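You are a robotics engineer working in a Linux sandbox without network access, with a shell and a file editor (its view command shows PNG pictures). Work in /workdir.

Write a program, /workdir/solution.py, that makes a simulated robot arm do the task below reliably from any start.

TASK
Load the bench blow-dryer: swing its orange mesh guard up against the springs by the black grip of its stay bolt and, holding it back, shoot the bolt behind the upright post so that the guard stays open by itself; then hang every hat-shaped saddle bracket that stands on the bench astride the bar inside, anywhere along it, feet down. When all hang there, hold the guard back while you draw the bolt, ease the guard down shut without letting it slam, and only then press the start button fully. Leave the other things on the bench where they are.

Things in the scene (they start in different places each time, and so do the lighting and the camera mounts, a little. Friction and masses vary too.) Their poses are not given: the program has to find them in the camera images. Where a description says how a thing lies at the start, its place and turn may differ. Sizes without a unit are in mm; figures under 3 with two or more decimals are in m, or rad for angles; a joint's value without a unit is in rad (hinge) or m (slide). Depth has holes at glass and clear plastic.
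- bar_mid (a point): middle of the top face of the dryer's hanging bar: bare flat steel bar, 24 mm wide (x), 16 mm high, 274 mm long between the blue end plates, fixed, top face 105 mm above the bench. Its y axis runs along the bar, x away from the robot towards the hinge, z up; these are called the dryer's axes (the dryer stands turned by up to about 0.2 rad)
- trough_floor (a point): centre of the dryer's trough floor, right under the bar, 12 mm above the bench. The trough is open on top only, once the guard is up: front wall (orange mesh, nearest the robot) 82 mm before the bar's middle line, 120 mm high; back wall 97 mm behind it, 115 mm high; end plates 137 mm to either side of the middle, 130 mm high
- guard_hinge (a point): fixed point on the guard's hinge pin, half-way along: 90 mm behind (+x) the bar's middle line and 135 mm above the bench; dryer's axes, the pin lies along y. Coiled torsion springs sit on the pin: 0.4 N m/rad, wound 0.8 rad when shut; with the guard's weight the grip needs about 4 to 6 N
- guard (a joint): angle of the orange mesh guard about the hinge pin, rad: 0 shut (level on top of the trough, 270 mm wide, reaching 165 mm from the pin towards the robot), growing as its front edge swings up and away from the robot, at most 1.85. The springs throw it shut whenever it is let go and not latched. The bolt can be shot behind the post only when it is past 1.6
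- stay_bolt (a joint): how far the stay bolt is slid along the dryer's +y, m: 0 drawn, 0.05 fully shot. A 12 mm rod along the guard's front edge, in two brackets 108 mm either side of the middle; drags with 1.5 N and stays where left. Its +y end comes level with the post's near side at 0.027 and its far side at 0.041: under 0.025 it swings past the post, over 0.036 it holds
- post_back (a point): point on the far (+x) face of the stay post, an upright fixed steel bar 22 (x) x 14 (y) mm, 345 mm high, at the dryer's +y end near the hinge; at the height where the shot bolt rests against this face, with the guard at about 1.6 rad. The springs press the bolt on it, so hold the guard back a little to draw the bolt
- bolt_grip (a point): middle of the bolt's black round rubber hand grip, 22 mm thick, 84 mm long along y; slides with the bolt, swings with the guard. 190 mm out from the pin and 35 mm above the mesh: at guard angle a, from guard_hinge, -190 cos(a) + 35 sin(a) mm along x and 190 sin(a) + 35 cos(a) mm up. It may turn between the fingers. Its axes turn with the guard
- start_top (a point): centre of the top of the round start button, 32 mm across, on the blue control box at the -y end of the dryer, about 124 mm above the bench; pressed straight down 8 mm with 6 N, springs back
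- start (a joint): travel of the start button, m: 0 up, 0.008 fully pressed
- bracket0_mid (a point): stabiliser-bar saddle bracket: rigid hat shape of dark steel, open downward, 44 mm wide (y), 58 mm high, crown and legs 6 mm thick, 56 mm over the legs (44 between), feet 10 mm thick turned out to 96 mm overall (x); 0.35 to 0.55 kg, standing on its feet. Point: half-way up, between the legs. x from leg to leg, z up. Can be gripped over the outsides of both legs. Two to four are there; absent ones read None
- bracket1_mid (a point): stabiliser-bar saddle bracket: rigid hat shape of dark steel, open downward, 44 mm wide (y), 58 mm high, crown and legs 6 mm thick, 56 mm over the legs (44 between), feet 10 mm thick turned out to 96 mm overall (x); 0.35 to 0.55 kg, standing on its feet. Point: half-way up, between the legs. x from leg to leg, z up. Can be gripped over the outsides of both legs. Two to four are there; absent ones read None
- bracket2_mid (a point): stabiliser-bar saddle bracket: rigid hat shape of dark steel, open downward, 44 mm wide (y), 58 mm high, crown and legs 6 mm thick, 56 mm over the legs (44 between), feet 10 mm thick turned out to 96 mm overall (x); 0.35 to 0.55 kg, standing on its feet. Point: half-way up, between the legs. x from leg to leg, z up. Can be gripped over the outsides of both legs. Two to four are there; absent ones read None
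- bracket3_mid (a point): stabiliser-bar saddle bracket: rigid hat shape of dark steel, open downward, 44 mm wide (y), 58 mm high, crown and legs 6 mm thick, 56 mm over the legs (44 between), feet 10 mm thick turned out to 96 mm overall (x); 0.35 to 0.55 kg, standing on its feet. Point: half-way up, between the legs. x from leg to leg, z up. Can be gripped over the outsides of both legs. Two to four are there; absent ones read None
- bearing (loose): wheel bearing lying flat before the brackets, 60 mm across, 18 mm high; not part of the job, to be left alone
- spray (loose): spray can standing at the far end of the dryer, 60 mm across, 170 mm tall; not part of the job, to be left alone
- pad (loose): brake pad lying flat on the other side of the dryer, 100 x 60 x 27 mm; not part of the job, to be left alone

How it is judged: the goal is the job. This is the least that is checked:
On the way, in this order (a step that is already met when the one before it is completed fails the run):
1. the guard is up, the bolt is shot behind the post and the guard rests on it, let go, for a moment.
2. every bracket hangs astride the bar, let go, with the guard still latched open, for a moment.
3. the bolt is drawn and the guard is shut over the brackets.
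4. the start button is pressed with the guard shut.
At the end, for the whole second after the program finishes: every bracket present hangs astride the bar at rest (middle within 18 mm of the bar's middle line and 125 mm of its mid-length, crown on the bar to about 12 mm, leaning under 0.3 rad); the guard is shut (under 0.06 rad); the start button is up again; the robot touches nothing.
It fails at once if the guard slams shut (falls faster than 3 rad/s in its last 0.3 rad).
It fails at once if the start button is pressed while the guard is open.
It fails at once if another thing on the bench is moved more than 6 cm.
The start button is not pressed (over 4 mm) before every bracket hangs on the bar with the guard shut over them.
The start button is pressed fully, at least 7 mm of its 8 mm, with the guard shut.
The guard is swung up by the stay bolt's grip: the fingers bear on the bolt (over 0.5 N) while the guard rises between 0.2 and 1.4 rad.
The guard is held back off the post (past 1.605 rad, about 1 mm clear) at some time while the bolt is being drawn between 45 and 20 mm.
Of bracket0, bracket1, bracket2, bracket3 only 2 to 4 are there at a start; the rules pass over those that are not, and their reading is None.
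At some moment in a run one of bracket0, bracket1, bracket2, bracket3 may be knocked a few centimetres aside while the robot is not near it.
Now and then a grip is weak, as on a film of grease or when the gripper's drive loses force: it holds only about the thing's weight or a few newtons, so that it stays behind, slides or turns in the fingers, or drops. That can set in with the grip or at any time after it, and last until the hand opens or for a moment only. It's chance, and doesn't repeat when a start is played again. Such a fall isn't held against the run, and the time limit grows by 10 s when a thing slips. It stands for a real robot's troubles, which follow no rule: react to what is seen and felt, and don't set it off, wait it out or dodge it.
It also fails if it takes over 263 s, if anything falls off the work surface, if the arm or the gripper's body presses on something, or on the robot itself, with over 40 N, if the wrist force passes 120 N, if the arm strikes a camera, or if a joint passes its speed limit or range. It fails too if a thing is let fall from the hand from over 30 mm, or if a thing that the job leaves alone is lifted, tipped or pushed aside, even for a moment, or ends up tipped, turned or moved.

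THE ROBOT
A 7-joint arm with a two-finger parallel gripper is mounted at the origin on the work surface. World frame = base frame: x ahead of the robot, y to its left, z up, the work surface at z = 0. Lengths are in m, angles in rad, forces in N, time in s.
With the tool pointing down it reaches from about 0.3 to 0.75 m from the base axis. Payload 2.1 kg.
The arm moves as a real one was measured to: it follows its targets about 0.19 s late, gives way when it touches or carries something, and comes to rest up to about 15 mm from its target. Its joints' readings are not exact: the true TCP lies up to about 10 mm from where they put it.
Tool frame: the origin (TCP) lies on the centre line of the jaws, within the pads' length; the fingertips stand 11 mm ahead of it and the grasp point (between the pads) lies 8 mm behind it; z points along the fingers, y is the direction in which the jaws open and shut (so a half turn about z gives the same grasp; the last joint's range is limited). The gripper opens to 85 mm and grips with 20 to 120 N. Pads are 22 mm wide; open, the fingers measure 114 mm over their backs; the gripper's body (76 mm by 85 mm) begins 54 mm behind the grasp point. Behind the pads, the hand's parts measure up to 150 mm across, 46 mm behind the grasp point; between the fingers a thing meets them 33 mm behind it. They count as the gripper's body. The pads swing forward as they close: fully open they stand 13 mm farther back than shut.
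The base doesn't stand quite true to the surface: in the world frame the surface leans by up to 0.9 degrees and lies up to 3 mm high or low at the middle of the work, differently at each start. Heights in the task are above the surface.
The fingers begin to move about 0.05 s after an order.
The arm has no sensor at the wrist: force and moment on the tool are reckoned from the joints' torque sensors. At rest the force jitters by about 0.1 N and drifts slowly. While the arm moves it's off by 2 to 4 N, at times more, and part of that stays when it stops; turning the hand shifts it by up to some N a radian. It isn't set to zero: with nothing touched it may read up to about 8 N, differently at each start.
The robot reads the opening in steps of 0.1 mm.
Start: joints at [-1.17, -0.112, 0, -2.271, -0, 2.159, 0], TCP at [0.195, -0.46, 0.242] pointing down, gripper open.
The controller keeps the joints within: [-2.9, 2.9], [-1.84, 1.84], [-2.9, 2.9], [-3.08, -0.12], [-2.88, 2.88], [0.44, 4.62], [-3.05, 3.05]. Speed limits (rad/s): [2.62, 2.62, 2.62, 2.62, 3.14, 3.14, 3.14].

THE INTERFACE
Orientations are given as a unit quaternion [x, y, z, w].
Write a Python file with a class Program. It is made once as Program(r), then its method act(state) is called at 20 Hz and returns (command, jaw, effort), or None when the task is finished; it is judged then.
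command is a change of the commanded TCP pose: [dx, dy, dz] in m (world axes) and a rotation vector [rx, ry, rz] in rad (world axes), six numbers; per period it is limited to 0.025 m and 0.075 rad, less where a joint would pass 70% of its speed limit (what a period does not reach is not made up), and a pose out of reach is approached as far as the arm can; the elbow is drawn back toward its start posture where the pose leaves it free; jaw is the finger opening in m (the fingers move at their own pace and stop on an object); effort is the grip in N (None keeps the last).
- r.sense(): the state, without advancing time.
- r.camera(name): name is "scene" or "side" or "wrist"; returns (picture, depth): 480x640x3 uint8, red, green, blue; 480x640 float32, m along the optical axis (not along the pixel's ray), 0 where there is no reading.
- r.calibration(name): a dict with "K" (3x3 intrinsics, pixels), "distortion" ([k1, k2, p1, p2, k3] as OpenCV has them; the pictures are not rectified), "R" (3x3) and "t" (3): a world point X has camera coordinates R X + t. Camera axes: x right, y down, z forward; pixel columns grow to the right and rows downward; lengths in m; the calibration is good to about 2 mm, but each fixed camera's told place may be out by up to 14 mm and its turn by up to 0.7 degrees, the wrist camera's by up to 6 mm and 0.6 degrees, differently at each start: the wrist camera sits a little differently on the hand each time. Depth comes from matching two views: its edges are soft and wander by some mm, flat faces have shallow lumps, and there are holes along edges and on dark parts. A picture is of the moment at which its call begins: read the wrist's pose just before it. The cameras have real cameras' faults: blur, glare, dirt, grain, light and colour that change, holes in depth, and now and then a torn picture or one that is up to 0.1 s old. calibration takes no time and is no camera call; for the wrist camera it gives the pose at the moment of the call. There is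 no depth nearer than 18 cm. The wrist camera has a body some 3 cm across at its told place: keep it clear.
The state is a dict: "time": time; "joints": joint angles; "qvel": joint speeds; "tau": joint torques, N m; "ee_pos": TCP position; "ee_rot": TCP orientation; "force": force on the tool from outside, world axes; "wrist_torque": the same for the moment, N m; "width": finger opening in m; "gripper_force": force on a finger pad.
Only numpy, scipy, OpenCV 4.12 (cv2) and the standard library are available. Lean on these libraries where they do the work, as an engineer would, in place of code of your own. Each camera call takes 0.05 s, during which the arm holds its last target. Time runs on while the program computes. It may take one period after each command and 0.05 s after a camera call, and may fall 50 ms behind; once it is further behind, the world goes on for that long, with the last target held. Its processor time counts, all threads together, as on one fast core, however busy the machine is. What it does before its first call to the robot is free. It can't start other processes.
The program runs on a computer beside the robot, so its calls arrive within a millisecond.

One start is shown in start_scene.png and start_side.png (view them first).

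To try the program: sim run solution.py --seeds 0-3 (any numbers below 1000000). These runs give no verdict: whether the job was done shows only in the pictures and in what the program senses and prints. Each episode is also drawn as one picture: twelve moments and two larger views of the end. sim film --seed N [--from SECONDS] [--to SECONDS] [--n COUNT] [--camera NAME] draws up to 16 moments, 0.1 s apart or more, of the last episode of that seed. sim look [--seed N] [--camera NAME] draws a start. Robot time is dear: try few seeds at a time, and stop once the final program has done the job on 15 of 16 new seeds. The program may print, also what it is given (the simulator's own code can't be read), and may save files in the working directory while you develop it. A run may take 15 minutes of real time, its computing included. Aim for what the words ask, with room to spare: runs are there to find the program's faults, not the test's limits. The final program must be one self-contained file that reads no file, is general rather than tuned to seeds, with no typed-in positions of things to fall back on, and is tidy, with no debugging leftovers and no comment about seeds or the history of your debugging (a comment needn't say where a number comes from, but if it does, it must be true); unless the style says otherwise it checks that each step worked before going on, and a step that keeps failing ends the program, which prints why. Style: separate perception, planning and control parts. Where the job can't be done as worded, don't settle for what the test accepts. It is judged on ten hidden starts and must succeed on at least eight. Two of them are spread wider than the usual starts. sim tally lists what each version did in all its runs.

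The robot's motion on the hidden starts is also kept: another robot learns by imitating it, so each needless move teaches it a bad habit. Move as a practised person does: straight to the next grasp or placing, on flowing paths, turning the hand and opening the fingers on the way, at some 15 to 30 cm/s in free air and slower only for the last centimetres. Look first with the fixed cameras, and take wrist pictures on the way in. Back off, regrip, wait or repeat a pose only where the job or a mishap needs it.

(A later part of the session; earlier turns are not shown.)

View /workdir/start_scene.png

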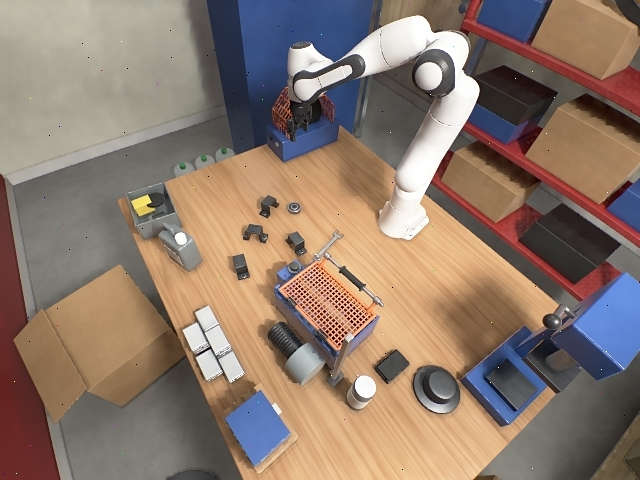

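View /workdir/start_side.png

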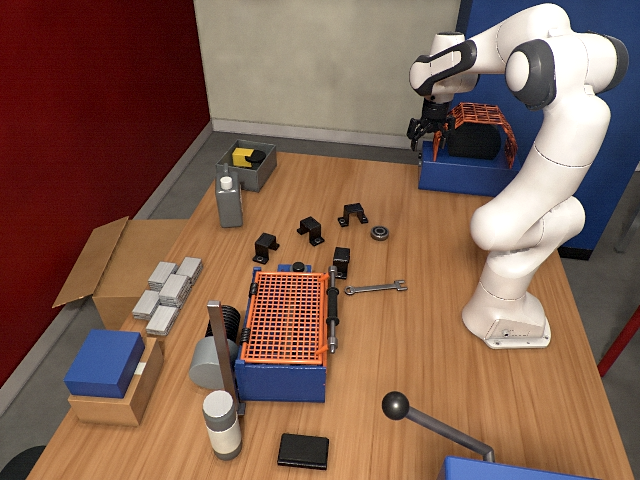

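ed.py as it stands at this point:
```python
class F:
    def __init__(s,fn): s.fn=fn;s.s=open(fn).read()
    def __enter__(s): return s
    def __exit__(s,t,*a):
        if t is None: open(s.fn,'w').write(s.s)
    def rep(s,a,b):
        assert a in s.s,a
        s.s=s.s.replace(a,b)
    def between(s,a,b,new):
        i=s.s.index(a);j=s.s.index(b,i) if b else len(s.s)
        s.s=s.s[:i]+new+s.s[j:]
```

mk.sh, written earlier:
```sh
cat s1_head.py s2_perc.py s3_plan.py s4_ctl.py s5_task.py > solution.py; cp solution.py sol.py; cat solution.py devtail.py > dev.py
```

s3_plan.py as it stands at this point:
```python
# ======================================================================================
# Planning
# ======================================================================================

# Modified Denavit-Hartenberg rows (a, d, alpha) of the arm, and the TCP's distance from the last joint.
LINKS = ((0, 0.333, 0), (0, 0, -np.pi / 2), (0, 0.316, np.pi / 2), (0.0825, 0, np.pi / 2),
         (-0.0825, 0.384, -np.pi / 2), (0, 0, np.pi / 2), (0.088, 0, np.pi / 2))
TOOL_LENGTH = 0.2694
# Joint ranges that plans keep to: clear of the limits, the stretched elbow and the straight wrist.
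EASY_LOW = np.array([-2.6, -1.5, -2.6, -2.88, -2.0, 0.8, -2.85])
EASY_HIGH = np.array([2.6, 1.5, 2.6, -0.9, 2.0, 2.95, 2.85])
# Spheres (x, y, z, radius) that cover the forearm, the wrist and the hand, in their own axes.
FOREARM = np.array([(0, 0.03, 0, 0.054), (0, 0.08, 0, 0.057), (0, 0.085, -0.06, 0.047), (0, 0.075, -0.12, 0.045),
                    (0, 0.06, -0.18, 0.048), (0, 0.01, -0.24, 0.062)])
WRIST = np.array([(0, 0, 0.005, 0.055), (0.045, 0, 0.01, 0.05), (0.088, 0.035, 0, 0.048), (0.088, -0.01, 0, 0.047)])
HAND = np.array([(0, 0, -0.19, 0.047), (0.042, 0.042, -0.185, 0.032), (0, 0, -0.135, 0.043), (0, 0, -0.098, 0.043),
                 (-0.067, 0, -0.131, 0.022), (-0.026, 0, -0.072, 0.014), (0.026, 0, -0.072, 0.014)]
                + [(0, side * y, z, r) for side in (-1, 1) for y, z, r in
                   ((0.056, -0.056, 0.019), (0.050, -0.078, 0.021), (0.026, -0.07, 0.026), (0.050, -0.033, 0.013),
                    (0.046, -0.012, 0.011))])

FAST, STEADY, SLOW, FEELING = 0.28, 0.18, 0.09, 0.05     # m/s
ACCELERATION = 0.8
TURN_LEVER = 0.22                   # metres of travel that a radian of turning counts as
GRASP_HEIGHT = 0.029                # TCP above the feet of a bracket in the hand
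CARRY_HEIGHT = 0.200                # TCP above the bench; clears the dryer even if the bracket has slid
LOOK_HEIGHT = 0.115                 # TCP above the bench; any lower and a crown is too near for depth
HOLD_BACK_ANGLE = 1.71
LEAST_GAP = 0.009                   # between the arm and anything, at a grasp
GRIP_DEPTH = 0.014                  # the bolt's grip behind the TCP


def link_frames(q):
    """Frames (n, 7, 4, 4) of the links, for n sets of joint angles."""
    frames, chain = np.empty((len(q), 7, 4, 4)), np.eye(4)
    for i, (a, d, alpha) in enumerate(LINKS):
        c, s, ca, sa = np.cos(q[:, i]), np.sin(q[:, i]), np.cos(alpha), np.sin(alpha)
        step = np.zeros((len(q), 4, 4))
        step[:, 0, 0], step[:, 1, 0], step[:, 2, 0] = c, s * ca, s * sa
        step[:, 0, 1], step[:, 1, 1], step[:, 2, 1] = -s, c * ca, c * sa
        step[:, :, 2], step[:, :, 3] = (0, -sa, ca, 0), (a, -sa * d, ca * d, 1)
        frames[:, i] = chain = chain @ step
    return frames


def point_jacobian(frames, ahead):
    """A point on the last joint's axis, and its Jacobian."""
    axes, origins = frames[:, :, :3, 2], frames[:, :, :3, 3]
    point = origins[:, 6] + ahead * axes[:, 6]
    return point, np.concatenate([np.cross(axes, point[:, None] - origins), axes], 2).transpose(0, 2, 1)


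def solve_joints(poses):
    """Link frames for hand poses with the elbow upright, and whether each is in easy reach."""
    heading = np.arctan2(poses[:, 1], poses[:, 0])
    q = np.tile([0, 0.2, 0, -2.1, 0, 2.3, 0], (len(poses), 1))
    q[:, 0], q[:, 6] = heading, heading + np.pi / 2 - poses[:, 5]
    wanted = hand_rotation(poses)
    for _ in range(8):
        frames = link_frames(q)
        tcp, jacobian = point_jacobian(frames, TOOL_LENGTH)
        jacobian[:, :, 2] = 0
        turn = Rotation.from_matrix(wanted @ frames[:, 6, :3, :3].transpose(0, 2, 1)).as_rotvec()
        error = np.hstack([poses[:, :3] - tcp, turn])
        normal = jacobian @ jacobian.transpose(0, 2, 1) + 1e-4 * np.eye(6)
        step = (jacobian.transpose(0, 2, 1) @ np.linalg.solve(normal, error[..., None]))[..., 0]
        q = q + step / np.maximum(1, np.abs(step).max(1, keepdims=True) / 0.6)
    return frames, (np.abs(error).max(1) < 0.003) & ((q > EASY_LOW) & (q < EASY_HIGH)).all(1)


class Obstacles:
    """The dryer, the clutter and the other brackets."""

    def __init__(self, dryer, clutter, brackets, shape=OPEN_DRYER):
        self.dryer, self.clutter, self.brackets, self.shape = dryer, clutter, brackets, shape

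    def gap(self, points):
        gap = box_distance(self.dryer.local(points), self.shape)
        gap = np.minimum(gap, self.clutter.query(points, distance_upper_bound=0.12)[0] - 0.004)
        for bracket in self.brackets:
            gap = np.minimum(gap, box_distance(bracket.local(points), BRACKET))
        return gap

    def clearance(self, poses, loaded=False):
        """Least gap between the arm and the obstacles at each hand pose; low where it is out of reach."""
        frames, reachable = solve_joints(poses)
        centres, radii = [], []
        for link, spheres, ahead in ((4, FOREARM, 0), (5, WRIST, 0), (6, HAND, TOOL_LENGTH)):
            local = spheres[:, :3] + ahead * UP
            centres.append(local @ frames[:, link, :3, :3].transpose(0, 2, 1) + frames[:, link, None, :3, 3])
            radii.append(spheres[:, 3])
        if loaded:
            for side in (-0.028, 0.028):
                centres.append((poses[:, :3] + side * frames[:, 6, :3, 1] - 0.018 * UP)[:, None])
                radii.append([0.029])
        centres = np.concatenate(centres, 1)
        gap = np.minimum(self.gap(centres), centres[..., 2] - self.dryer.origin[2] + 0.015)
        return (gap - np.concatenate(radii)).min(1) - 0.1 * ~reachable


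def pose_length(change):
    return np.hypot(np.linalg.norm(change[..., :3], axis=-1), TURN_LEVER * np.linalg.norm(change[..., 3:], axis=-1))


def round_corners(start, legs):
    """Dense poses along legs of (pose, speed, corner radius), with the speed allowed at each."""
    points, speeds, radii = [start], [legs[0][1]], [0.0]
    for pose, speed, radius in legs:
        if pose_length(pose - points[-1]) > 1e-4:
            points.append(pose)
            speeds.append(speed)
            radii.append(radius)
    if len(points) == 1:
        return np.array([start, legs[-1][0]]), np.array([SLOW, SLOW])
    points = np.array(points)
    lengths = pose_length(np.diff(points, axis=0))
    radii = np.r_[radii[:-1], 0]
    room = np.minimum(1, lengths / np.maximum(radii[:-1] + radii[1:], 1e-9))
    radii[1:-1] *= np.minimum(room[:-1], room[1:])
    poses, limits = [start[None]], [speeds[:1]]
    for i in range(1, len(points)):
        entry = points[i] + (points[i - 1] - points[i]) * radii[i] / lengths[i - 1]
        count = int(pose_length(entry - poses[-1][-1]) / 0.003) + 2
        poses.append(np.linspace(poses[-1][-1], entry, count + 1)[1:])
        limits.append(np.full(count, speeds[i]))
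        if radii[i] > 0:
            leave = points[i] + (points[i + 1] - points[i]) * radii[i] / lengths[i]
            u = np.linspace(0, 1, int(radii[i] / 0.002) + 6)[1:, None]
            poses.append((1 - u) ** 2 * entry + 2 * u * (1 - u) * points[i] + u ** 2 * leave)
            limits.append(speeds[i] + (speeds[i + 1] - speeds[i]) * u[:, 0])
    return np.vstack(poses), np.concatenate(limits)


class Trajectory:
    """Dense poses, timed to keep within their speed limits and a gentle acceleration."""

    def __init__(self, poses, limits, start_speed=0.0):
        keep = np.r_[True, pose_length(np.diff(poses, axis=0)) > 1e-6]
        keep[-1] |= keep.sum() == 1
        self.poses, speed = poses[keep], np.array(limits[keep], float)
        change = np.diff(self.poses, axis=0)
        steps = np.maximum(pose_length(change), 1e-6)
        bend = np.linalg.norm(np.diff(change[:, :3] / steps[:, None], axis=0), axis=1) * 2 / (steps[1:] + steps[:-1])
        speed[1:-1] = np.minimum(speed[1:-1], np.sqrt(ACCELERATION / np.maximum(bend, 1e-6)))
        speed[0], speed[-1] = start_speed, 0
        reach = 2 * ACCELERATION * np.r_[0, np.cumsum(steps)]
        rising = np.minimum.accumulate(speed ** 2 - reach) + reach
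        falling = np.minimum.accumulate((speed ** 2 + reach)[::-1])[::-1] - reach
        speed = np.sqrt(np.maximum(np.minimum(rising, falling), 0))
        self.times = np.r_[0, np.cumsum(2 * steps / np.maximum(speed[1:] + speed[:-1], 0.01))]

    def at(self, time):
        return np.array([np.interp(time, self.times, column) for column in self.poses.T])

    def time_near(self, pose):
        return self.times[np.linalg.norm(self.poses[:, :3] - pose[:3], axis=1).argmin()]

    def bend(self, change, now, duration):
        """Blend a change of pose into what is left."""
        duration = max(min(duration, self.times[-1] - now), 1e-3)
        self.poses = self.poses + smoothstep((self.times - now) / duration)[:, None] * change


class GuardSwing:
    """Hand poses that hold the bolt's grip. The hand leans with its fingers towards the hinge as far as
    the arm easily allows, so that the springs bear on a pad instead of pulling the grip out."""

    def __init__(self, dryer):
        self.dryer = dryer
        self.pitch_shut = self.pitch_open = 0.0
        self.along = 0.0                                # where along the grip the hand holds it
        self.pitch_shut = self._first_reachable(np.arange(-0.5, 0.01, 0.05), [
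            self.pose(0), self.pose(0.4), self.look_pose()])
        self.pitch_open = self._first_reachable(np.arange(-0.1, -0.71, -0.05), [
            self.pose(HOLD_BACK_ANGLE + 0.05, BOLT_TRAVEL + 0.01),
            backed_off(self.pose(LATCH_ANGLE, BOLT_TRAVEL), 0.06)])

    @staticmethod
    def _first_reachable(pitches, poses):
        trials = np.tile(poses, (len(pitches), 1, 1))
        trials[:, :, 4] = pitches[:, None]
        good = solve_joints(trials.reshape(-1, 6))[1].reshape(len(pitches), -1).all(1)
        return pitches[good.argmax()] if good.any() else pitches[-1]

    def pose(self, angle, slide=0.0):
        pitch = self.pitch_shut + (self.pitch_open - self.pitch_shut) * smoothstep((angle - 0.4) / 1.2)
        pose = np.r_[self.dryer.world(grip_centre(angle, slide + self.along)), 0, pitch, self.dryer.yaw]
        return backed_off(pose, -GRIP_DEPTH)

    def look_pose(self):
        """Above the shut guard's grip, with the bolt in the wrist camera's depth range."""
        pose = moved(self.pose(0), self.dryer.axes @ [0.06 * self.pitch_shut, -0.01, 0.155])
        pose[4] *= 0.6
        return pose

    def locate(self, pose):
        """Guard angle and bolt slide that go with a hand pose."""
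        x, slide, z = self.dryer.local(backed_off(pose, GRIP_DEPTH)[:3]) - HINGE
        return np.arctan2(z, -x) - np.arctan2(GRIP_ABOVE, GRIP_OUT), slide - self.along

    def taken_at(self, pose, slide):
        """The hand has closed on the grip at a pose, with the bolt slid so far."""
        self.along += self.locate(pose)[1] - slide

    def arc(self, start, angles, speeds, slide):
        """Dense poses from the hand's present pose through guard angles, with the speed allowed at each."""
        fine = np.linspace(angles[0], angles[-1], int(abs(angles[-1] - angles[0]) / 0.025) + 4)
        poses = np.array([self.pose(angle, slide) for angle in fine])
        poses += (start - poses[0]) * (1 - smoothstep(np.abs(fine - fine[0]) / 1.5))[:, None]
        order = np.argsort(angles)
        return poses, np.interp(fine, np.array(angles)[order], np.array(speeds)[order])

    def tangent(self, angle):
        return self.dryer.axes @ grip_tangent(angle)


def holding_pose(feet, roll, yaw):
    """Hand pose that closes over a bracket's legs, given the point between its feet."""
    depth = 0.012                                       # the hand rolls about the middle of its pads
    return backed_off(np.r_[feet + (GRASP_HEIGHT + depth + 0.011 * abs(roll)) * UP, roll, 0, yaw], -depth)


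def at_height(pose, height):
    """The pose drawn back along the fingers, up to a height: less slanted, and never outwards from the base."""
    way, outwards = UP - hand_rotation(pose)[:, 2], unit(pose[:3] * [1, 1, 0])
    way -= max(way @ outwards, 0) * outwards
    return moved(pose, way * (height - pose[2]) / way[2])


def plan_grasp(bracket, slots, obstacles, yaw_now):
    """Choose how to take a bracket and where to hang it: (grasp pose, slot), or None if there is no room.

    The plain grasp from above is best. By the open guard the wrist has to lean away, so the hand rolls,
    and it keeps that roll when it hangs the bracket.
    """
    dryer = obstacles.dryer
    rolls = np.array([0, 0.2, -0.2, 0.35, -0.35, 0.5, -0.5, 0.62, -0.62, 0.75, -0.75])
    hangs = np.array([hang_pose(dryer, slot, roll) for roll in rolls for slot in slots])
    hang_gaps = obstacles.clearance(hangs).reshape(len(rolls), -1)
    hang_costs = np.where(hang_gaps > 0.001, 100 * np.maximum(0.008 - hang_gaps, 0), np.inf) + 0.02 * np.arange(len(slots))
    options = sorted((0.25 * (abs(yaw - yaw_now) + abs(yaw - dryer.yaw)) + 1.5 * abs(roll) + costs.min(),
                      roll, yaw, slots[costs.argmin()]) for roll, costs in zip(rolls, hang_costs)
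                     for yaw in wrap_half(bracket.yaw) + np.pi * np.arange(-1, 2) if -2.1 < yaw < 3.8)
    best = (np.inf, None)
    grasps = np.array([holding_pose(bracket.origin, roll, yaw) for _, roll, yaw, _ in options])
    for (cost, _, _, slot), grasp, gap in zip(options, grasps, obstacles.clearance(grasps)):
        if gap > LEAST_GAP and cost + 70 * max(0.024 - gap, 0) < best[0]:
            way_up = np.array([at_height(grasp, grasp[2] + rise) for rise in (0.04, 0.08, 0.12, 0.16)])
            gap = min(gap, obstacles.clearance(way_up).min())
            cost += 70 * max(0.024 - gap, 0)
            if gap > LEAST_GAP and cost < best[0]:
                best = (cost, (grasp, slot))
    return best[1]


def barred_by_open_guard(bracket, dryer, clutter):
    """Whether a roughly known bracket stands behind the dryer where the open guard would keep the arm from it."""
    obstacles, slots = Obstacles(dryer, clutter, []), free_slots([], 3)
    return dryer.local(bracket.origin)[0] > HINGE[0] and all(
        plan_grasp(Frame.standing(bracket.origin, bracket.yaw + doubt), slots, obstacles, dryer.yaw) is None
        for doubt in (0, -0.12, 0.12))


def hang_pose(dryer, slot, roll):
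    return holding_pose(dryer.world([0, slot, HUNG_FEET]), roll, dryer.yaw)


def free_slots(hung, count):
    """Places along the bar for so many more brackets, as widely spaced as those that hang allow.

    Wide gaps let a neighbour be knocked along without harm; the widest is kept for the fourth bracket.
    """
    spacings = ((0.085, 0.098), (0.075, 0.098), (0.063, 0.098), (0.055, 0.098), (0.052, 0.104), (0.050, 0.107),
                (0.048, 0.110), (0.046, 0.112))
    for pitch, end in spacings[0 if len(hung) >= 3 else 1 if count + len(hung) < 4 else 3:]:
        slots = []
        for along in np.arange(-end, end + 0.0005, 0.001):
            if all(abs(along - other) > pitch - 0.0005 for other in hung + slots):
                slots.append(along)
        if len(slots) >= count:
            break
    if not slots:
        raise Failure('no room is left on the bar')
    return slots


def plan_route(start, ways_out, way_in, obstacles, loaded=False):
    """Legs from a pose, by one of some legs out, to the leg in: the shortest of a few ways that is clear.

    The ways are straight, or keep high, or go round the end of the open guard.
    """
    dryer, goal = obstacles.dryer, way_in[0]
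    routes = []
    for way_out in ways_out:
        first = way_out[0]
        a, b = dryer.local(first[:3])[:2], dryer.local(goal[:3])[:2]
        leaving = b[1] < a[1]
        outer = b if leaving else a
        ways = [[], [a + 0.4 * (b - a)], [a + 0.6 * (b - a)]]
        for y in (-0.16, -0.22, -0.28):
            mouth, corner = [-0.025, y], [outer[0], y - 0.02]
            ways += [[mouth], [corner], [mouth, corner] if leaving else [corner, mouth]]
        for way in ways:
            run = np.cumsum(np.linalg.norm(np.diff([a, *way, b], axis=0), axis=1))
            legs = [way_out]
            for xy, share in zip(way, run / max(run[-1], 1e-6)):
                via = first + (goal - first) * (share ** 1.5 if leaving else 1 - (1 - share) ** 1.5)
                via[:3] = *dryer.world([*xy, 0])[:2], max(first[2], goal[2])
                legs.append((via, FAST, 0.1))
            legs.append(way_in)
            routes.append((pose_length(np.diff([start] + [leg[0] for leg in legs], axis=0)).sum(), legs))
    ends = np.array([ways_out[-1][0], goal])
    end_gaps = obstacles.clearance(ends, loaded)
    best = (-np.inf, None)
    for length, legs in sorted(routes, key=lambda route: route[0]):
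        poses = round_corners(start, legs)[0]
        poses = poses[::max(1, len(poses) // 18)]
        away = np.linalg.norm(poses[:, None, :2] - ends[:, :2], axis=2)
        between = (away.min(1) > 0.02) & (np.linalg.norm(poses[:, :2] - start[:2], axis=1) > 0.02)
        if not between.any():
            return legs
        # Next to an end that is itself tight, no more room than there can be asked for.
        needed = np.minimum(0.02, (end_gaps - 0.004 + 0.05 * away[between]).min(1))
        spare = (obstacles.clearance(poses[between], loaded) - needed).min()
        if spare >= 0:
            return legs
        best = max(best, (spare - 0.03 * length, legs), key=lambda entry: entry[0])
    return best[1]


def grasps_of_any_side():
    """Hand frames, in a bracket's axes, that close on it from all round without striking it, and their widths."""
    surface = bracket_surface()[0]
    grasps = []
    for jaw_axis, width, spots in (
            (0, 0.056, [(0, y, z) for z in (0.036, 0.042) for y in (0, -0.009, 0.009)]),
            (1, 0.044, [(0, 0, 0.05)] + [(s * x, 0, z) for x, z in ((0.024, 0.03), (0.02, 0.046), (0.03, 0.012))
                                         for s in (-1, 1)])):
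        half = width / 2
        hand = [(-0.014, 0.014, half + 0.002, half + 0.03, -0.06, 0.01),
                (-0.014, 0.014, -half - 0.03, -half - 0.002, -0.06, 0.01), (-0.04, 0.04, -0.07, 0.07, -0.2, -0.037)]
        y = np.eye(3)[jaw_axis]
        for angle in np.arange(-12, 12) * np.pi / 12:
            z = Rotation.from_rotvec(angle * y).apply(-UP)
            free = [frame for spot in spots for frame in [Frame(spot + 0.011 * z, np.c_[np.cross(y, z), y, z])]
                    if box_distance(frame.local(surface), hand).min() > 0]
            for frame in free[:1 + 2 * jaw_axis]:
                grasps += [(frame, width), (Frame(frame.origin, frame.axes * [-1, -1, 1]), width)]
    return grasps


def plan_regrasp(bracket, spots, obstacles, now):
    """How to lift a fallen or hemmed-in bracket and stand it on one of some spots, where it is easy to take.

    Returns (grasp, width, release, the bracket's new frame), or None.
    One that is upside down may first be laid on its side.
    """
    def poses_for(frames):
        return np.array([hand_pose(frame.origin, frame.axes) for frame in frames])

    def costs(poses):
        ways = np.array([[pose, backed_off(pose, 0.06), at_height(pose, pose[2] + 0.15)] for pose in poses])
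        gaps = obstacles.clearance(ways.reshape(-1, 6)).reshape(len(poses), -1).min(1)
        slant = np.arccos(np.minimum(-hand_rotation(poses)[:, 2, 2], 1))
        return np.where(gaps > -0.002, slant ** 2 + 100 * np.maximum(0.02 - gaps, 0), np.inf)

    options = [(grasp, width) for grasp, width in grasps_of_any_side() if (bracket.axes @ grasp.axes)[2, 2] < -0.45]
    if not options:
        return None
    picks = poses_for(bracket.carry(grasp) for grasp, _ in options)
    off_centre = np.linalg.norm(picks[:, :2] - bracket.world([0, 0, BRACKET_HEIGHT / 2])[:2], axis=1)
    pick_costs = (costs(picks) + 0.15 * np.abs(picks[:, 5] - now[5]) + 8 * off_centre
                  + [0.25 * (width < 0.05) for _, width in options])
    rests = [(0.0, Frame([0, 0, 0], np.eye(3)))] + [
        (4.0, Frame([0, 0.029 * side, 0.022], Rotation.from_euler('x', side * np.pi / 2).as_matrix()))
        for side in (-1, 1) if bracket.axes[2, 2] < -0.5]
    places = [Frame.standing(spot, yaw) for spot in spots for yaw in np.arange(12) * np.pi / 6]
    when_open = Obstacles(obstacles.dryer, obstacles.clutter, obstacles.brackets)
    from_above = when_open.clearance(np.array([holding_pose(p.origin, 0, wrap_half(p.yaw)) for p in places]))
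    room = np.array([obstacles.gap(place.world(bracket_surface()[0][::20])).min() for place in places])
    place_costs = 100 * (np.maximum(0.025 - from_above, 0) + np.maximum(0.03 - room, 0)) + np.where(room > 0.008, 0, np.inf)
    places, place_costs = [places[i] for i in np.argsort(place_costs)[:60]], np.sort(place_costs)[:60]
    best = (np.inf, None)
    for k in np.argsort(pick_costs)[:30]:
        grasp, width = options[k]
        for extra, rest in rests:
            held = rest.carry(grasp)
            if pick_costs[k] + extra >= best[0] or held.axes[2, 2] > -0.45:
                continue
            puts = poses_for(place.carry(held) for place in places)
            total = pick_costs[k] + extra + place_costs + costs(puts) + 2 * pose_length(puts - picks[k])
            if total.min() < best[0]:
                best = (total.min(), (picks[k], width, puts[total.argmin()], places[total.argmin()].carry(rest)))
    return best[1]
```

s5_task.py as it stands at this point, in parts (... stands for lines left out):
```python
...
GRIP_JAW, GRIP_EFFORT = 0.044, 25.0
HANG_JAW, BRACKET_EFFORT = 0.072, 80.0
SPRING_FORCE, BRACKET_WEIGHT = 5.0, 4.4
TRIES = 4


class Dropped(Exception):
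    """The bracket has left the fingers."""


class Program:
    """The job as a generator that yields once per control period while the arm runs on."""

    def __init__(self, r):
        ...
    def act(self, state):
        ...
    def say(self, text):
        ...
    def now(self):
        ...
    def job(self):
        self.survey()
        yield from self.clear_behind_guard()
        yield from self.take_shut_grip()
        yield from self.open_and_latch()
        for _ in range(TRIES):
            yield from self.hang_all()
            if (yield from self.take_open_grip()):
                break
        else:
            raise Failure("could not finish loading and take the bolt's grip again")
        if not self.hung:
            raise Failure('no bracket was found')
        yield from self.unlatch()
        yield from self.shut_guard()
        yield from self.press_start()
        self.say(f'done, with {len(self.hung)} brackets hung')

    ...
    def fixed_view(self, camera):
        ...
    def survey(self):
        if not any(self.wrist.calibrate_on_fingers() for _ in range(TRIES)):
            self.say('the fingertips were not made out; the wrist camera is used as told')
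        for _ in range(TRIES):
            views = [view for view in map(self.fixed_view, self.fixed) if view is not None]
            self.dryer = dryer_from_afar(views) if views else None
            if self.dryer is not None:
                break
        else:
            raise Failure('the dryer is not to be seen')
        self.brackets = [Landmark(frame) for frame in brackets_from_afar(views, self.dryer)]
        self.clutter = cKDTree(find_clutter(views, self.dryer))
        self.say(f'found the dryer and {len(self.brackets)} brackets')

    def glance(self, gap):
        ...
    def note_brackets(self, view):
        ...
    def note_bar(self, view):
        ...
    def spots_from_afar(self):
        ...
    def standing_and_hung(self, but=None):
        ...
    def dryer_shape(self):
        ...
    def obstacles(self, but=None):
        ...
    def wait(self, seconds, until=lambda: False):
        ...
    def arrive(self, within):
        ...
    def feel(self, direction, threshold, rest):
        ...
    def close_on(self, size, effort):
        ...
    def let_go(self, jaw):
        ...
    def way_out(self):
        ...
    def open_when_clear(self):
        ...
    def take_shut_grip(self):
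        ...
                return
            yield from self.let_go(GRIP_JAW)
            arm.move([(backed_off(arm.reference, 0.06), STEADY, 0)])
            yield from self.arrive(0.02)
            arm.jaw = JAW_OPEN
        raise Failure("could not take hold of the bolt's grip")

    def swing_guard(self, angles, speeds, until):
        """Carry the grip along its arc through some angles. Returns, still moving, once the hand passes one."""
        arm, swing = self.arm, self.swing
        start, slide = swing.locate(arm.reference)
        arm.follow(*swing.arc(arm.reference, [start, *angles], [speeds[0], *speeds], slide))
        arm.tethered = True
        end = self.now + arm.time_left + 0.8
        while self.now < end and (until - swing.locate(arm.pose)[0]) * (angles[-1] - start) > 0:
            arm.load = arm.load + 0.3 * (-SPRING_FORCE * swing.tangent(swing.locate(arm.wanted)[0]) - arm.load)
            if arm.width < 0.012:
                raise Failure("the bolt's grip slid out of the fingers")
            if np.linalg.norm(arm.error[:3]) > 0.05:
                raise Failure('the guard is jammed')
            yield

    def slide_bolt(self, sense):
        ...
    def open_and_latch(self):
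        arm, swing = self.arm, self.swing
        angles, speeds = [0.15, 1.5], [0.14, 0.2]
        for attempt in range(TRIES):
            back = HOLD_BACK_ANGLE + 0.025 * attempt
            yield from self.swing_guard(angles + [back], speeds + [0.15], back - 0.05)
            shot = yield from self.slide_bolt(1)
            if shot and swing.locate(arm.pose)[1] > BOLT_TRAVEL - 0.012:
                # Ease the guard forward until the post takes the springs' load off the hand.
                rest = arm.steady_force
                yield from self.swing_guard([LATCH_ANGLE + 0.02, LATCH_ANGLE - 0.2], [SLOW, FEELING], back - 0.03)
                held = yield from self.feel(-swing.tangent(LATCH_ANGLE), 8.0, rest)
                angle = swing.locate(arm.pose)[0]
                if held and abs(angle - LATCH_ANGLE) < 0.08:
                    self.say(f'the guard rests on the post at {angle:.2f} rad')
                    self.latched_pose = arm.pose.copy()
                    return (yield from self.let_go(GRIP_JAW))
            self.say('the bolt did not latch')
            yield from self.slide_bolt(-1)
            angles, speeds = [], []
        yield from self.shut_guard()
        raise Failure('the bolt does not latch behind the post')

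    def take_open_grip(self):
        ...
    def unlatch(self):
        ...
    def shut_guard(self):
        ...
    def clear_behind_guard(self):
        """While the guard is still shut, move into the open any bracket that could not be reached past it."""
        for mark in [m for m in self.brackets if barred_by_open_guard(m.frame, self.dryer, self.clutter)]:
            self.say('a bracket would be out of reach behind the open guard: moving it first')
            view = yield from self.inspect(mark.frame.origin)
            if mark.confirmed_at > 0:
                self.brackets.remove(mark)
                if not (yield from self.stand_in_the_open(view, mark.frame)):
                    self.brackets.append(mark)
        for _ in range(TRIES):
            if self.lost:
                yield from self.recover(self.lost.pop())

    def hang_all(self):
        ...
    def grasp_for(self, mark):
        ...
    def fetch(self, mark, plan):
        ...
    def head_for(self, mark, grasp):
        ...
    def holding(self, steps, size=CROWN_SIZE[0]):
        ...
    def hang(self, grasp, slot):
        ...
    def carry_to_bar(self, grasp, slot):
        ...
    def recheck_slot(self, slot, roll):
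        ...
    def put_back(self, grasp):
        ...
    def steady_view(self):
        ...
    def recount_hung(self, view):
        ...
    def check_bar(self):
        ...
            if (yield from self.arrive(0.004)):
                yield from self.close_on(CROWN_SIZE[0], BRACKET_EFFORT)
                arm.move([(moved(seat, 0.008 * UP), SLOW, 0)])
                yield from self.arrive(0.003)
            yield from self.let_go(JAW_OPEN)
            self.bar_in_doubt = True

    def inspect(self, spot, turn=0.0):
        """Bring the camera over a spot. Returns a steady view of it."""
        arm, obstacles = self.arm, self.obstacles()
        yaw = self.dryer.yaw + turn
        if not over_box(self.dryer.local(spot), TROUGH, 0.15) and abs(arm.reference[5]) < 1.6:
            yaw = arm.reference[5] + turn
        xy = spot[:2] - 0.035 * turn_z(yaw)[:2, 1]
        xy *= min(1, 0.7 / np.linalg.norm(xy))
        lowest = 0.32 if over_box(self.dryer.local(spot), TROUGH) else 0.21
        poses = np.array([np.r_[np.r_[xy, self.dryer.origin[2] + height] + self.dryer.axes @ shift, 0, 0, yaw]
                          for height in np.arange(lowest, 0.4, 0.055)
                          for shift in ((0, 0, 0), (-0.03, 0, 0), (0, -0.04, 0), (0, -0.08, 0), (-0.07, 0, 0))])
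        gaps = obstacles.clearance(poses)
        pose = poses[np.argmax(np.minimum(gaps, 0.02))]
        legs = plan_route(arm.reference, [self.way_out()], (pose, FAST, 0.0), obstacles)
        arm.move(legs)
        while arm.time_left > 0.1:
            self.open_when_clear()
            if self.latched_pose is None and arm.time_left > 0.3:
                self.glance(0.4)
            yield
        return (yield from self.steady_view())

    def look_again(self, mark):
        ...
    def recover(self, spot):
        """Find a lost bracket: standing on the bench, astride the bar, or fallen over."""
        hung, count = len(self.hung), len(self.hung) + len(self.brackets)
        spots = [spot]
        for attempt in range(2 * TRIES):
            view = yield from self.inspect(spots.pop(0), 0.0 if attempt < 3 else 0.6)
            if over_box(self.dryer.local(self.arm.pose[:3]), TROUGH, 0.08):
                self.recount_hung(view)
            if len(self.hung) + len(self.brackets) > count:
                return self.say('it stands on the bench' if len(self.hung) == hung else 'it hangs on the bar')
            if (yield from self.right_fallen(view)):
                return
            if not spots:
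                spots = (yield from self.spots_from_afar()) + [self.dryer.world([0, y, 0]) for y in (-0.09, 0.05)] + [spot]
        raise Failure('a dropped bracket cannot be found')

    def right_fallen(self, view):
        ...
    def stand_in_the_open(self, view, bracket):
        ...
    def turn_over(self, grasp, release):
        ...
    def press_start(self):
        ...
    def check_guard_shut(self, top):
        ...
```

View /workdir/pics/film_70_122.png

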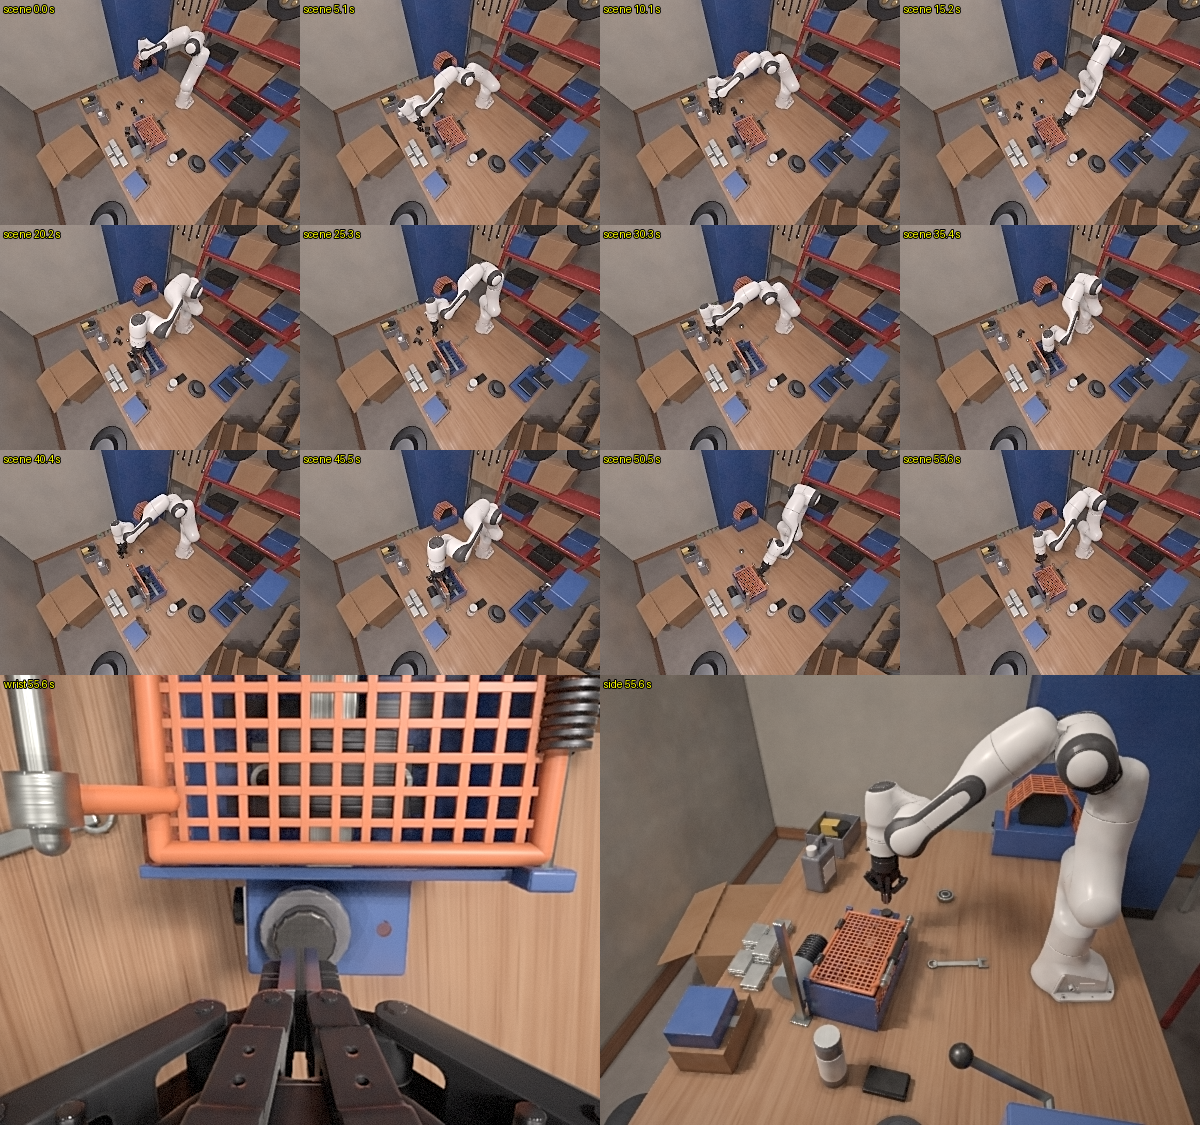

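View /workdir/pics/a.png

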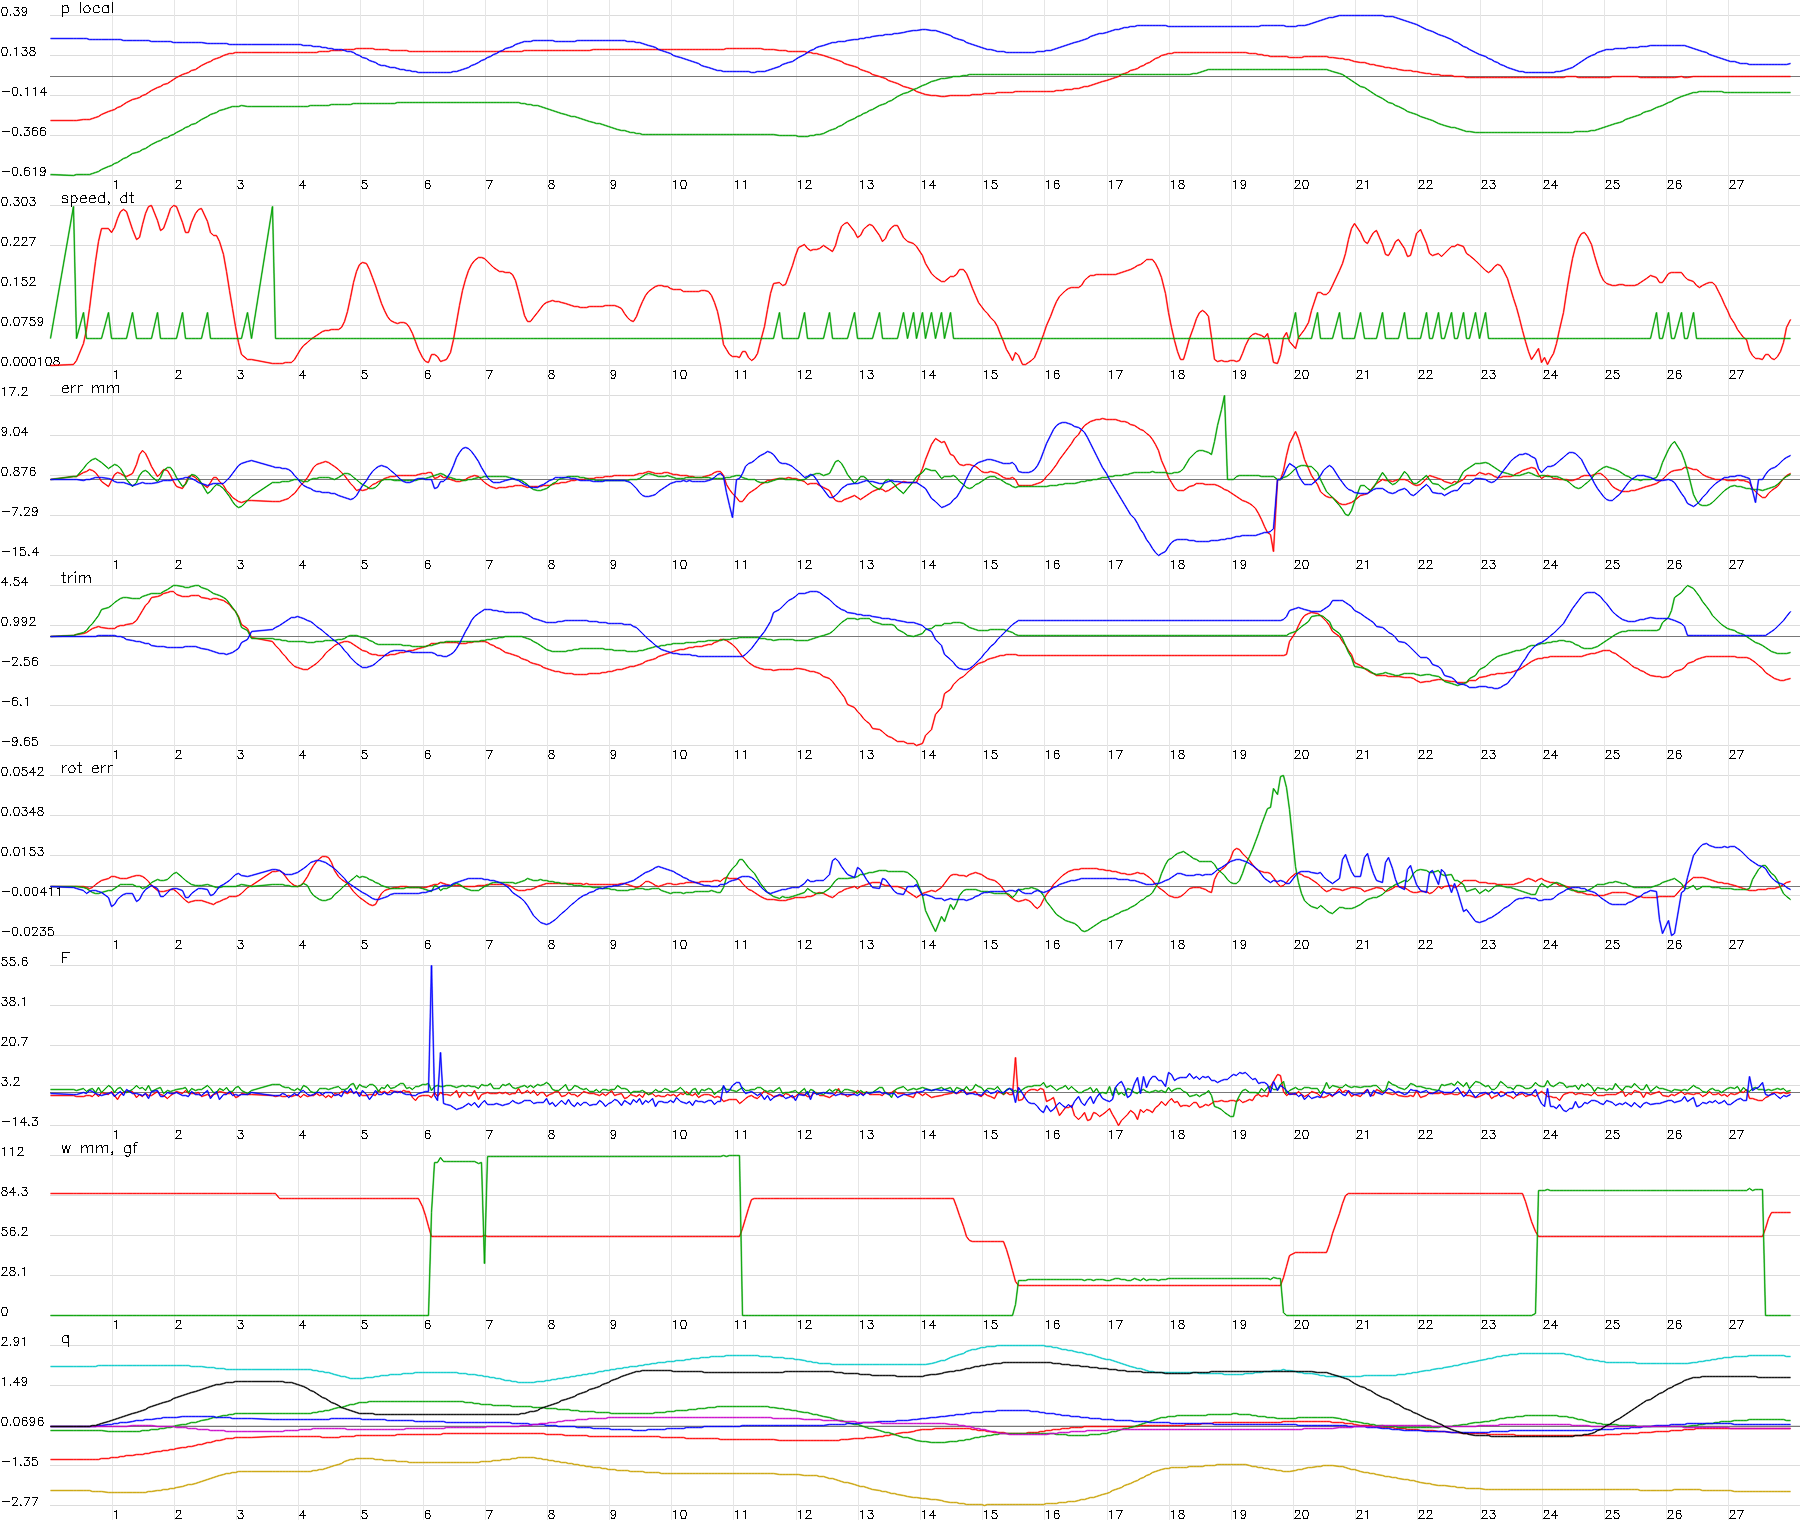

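```bash
cd /workdir && python3 - <<'E'
from ed import F
with F('s3_plan.py') as f:
    f.between('''    places = [Frame.standing(spot, yaw)''','''    best = (np.inf, None)
    for k in np.argsort(pick''','''    places, place_costs = rank_places(spots, bracket.origin, obstacles)
''')
    f.rep('''def plan_regrasp(''','''def rank_places(spots, source, obstacles):
    """The best ways to stand a bracket on some spots, with their costs: roomy, near, and easy to take from."""
    places = [Frame.standing(spot, yaw) for spot in spots for yaw in np.arange(6) * np.pi / 6]
    origins = np.array([place.origin for place in places])
    when_open = Obstacles(obstacles.dryer, obstacles.clutter, obstacles.brackets)
    from_above = when_open.clearance(np.array([holding_pose(p.origin, 0, wrap_half(p.yaw)) for p in places]))
    room = np.array([obstacles.gap(place.world(bracket_surface()[0][::20])).min() for place in places])
    costs = (100 * np.maximum(0.03 - from_above, 0) + 100 * np.maximum(0.03 - room, 0) + np.where(room > 0.008, 0, np.inf)
             + 20 * np.maximum(np.hypot(origins[:, 0], origins[:, 1]) - 0.67, 0))
    best = np.argsort(costs + np.linalg.norm(origins - source, axis=1))[:20]
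    return [Frame.standing(origins[i], places[i].yaw + turn) for i in best for turn in (0, np.pi)], costs[best].repeat(2)


def plan_regrasp(''')
with F('s5_task.py') as f:
    f.rep('''    def inspect(self, spot, turn=0.0):
        """Bring the camera over a spot. Returns a steady view of it."""
        arm, obstacles = self.arm, self.obstacles()
        yaw = self.dryer.yaw + turn
        if not over_box(self.dryer.local(spot), TROUGH, 0.15) and abs(arm.reference[5]) < 1.6:
            yaw = arm.reference[5] + turn
''','''    def inspect(self, spot, yaw=None):
        """Bring the camera over a spot. Returns a steady view of it."""
        arm, obstacles = self.arm, self.obstacles()
        if yaw is None:
            free = not over_box(self.dryer.local(spot), TROUGH, 0.15) and abs(arm.reference[5]) < 1.6
            yaw = arm.reference[5] if free else self.dryer.yaw
''')
    f.rep('''moving it first')
            view = yield from self.inspect(mark.frame.origin)''','''moving it first')
            view = yield from self.inspect(mark.frame.origin, wrap_half(mark.frame.yaw))''')
    f.rep("self.inspect(spots.pop(0), 0.0 if attempt < 3 else 0.6)","self.inspect(spots.pop(0), None if attempt < 3 else self.dryer.yaw + 0.6)")
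    f.rep('''        yield from self.take_shut_grip()
        yield from self.open_and_latch()
''','''        for _ in range(TRIES):
            yield from self.take_shut_grip()
            if (yield from self.with_bolt(self.open_and_latch())):
                break
        else:
            raise Failure("the bolt's grip keeps sliding out of the fingers")
''')
    f.rep("        yield from self.shut_guard()\n        yield from self.press_start()","        yield from self.with_bolt(self.shut_guard())\n        yield from self.press_start()")
    f.rep('''            if arm.width < 0.012:
                raise Failure("the bolt's grip slid out of the fingers")
''','''            if arm.width < 0.012:
                raise Dropped if slide < 0.025 else Failure("the shot bolt's grip slid out of the fingers")
''')
    f.rep('''    def swing_guard(''','''    def with_bolt(self, steps):
        """Run some steps. False if the drawn bolt slid out of the fingers, so that the guard fell shut."""
        try:
            yield from steps
        except Dropped:
            self.say("the bolt's grip slid out of the fingers")
            self.latched_pose = None
            yield from self.let_go(JAW_OPEN)
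            return False
        return True

    def swing_guard(''')
    f.rep('"""The bracket has left the fingers."""','"""What was held has left the fingers."""')
E
sh mk.sh; python3 pg.py | grep -E "PRE|RELOC" | cut -c1-240
cat > hooks.py <<'E'

class Program(Program):
    n=0
    def carry_to_bar(s,grasp,slot):
        s.n+=1;arm=s.arm;kind=HOOKS.get(s.n)
        if kind: s.say('HOOK '+kind)
        if kind=='stay':
            arm.jaw=.085;yield from s.wait(.3)
            arm.move([(moved(grasp,.08*UP),STEADY,0)]);yield from s.wait(.7);arm.jaw=0;yield from s.wait(2)
        if kind=='tip':
            p=moved(grasp,.012*UP);p[3]=1.0*np.sign(np.cos(p[5]))
            arm.move([(moved(grasp,.04*UP),STEADY,.01),(moved(p,.03*UP),STEADY,.01),(p,SLOW,0)]);yield from s.arrive(.004);arm.jaw=.085;yield from s.wait(.6)
            arm.move([(moved(backed_off(p,.06),.02*UP),STEADY,0.02),(moved(grasp,.15*UP),STEADY,0)]);yield from s.arrive(.01);arm.jaw=0;yield from s.wait(2)
        g=super().carry_to_bar(grasp,slot);t0=s.now
        while True:
            if kind=='weak': arm.state['gripper_force']=4.
            if kind and kind.startswith('drop') and s.now-t0>float(kind[4:]):
                arm.jaw=.075 if s.now-t0<float(kind[4:])+.2 else 0.
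            try: next(g)
            except StopIteration as e: return e.value
            yield
E
mkh(){ (cat dev.py; echo "HOOKS=$2"; cat hooks.py) > $1; }
mkh h1.py "{1:'stay',2:'weak',4:'tip'}"; mkh h2.py "{1:'drop1.0'}"
(sim run h1.py --seeds 119 > o1.txt &  sim run h2.py --seeds 120 > o2.txt; wait); cat o1.txt o2.txt
```

```text
6 | r0.00 y-1.2 s-98 g45 | r0.00 y1.6 s-23 g45 | ('RELOC', [0.07, -0.28], np.float64(-1.4), np.float64(0.6), ([0.0, 0.0, 0.17], 0.044, 0.028)) | r0.00 y1.6 s52 g45
9 | ('PRE', [0.15, -0.18], ([0.26, 0.0, 1.22], 0.056, 0.018, [0.01, -0.32, 0.0], [0.26, 0.0, 1.57]), 0.57) | r0.00 y-1.0 s-98 g45 | r0.00 y1.4 s-43 g44 | r0.00 y1.2 s12 g27 | r0.00 y-1.6 s97 g34
12 | ('PRE', [0.2, -0.11], ([0.26, 0.0, 0.7], 0.044, 0.022, [0.08, -0.27, 0.0], [0.26, 0.0, 1.57]), 0.52) | r0.00 y-1.6 s-98 g43 | r0.00 y0.3 s-43 g11 | r0.00 y0.0 s12 g45 | r0.20 y0.0 s97 g21
22 | ('PRE', [0.16, -0.15], ([0.26, 0.0, 1.05], 0.056, 0.012, [0.18, -0.34, 0.0], [0.26, 0.0, 3.67]), 0.38) | r0.00 y1.4 s-98 g45 | r0.00 y0.5 s-23 g45 | r0.00 y0.5 s52 g33
23 | ('PRE', [0.15, -0.23], ([0.0, 0.0, 1.05], 0.056, 0.04, [0.09, -0.31, 0.0], [0.0, 0.0, 1.05]), 0.42) | r0.00 y-1.0 s-98 g45 | r0.00 y-1.2 s-23 g45 | r0.00 y1.0 s52 g28
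124 | ('PRE', [0.18, -0.15], ([0.52, 0.0, -0.35], 0.044, 0.019, [0.08, -0.27, 0.0], [0.52, 0.0, -0.52]), 0.57) | r0.00 y-0.5 s-98 g45 | r0.00 y1.0 s-23 g26
125 | ('PRE', [0.19, -0.14], ([0.0, 0.0, -1.05], 0.056, 0.008, [0.07, -0.3, 0.0], [0.0, 0.0, 0.0]), 0.89) | r0.00 y0.7 s-98 g45 | r0.00 y0.0 s-23 g32 | r0.50 y0.5 s52 g31
129 | r0.00 y0.2 s-98 g45 | r0.00 y-0.3 s-23 g45 | ('RELOC', [0.14, -0.23], np.float64(-1.4), np.float64(0.67), ([0.26, 0.0, 0.17], 0.044, 0.017)) | r0.00 y-1.0 s52 g30
seed 119: ran (107.47 s, 1.22 s of it while the program computed)
  peaks (forces smoothed over 0.04 s; joint_speed as a share of its limit): {'wrist_N': 26.01, 'joint_speed': 0.65}
  printed:
    log 37
      0.1 s  found the dryer and 2 brackets
      4.6 s  holding the bolt, slid by 9 mm
       slide True (np.float64(1.709982104437536), np.float64(0.04662407018738626))
      8.7 s  the guard rests on the post at 1.58 rad
       grasp [-0.011 -0.317  0.027] [ 0.    0.   -1.34] -0.098
     12.7 s  HOOK stay
     14.1 s  the bracket slid out of the fingers
     15.5 s  it stands on the bench
       grasp [-0.01  -0.317  0.027] [ 0.    0.   -1.34] -0.098
     17.3 s  HOOK weak
     17.5 s  the grip is weak: setting the bracket down to grip it afresh
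       landed True [ 2.6  1.5 -2.3]
     22.4 s  bracket 1 hangs on the bar
       grasp [-0.122 -0.599  0.027] [0.   0.   0.72] -0.022999999999999937
     26.5 s  HOOK tip
     33.2 s  the bracket slid out of the fingers
     38.9 s  a bracket lies 1.6 rad off upright
       regrasp [-0.101 -0.631  0.02 ] [[0.76, -0.02, 0.65], [0.65, 0.01, -0.76], [0.01, 1.0, 0.02]] [array([ 0.385, -0.478,  0.023,  0.505, -0.012,  0.712]), np.float64(0.056), array([ 0.385, -0.477,  0.033, -1.047, -0.   ,  1.571])]
     46.3 s  a bracket lies 1.6 rad off upright
       regrasp [-0.106 -0.632  0.02 ] [[0.85, 0.01, 0.53], [0.53, 0.01, -0.85], [-0.01, 1.0, 0.0]] [array([ 0.376, -0.482,  0.023,  0.519,  0.009,  0.563]), np.float64(0.056), array([ 0.375, -0.48 ,  0.033, -1.047, -0.   ,  1.571])]
       grasp [-0.06  -0.684  0.027] [0.   0.   1.54] -0.022999999999999937
     57.5 s  the fingers did not close on the bracket
       grasp [-0.05  -0.692  0.028] [0.   0.   1.42] -0.022999999999999937
     61.8 s  the fingers did not close on the bracket
       grasp [-0.029 -0.712  0.028] [0.  0.  1.3] -0.022999999999999937
     68.0 s  the fingers did not close on the bracket
       grasp [-0.03  -0.711  0.028] [0.   0.   1.32] -0.022999999999999937
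     72.8 s  the fingers did not close on the bracket
       grasp [-0.019 -0.719  0.028] [0.   0.   1.23] -0.022999999999999937
     78.3 s  the fingers did not close on the bracket
       grasp [-0.02  -0.714  0.028] [0.   0.   1.31] -0.022999999999999937
     83.5 s  the fingers did not close on the bracket
       grasp [-0.017 -0.715  0.028] [0.   0.   1.26] -0.022999999999999937
     88.2 s  the fingers did not close on the bracket
       grasp [-0.014 -0.717  0.028] [0.   0.   1.22] -0.022999999999999937
     93.8 s  the fingers did not close on the bracket
       grasp [-0.014 -0.715  0.028] [0.   0.   1.27] -0.022999999999999937
     99.0 s  the fingers did not close on the bracket
       grasp [-0.011 -0.717  0.027] [0.   0.   1.22] -0.022999999999999937
    103.5 s  the fingers did not close on the bracket
    106.1 s  stopped: the brackets keep going wrong
seed 119 drawn, picture: /workdir/pics/film_71_119.png
1 run
seed 120: ran (40.78 s, 0.12 s of it while the program computed)
  peaks (forces smoothed over 0.04 s; joint_speed as a share of its limit): {'wrist_N': 22.05, 'joint_speed': 0.44}
  printed:
    log 36
      0.1 s  found the dryer and 2 brackets
      4.4 s  holding the bolt, slid by 18 mm
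       slide True (np.float64(1.7017344238437726), np.float64(0.050013447363468314))
      8.5 s  the guard rests on the post at 1.58 rad
       grasp [-0.163 -0.406  0.031] [0.   0.   0.39] -0.098
     12.7 s  HOOK drop1.0
     14.2 s  the bracket slid out of the fingers
     15.7 s  it stands on the bench
       grasp [-0.144 -0.287  0.028] [0.   0.   0.15] -0.098
       landed True [ 3.5  1.4 -5.5]
     20.6 s  bracket 1 hangs on the bar
       grasp [ 0.032 -0.465  0.03 ] [0.   0.   1.34] -0.022999999999999937
       landed True [ 3.   2.3 -4.2]
     28.3 s  bracket 2 hangs on the bar
       slide True (np.float64(1.6682259400117652), np.float64(-0.00176617703148982))
     33.3 s  the bolt is drawn
     36.1 s  the guard is down at -0.00 rad
       gaps [np.float64(0.002035815648592565)]
       button [-0.0106 -0.1795  0.1259]
     38.7 s  pressed the start button by 7 mm
     39.5 s  done, with 2 brackets hung
seed 120 drawn, picture: /workdir/pics/film_72_120.png
1 run
```

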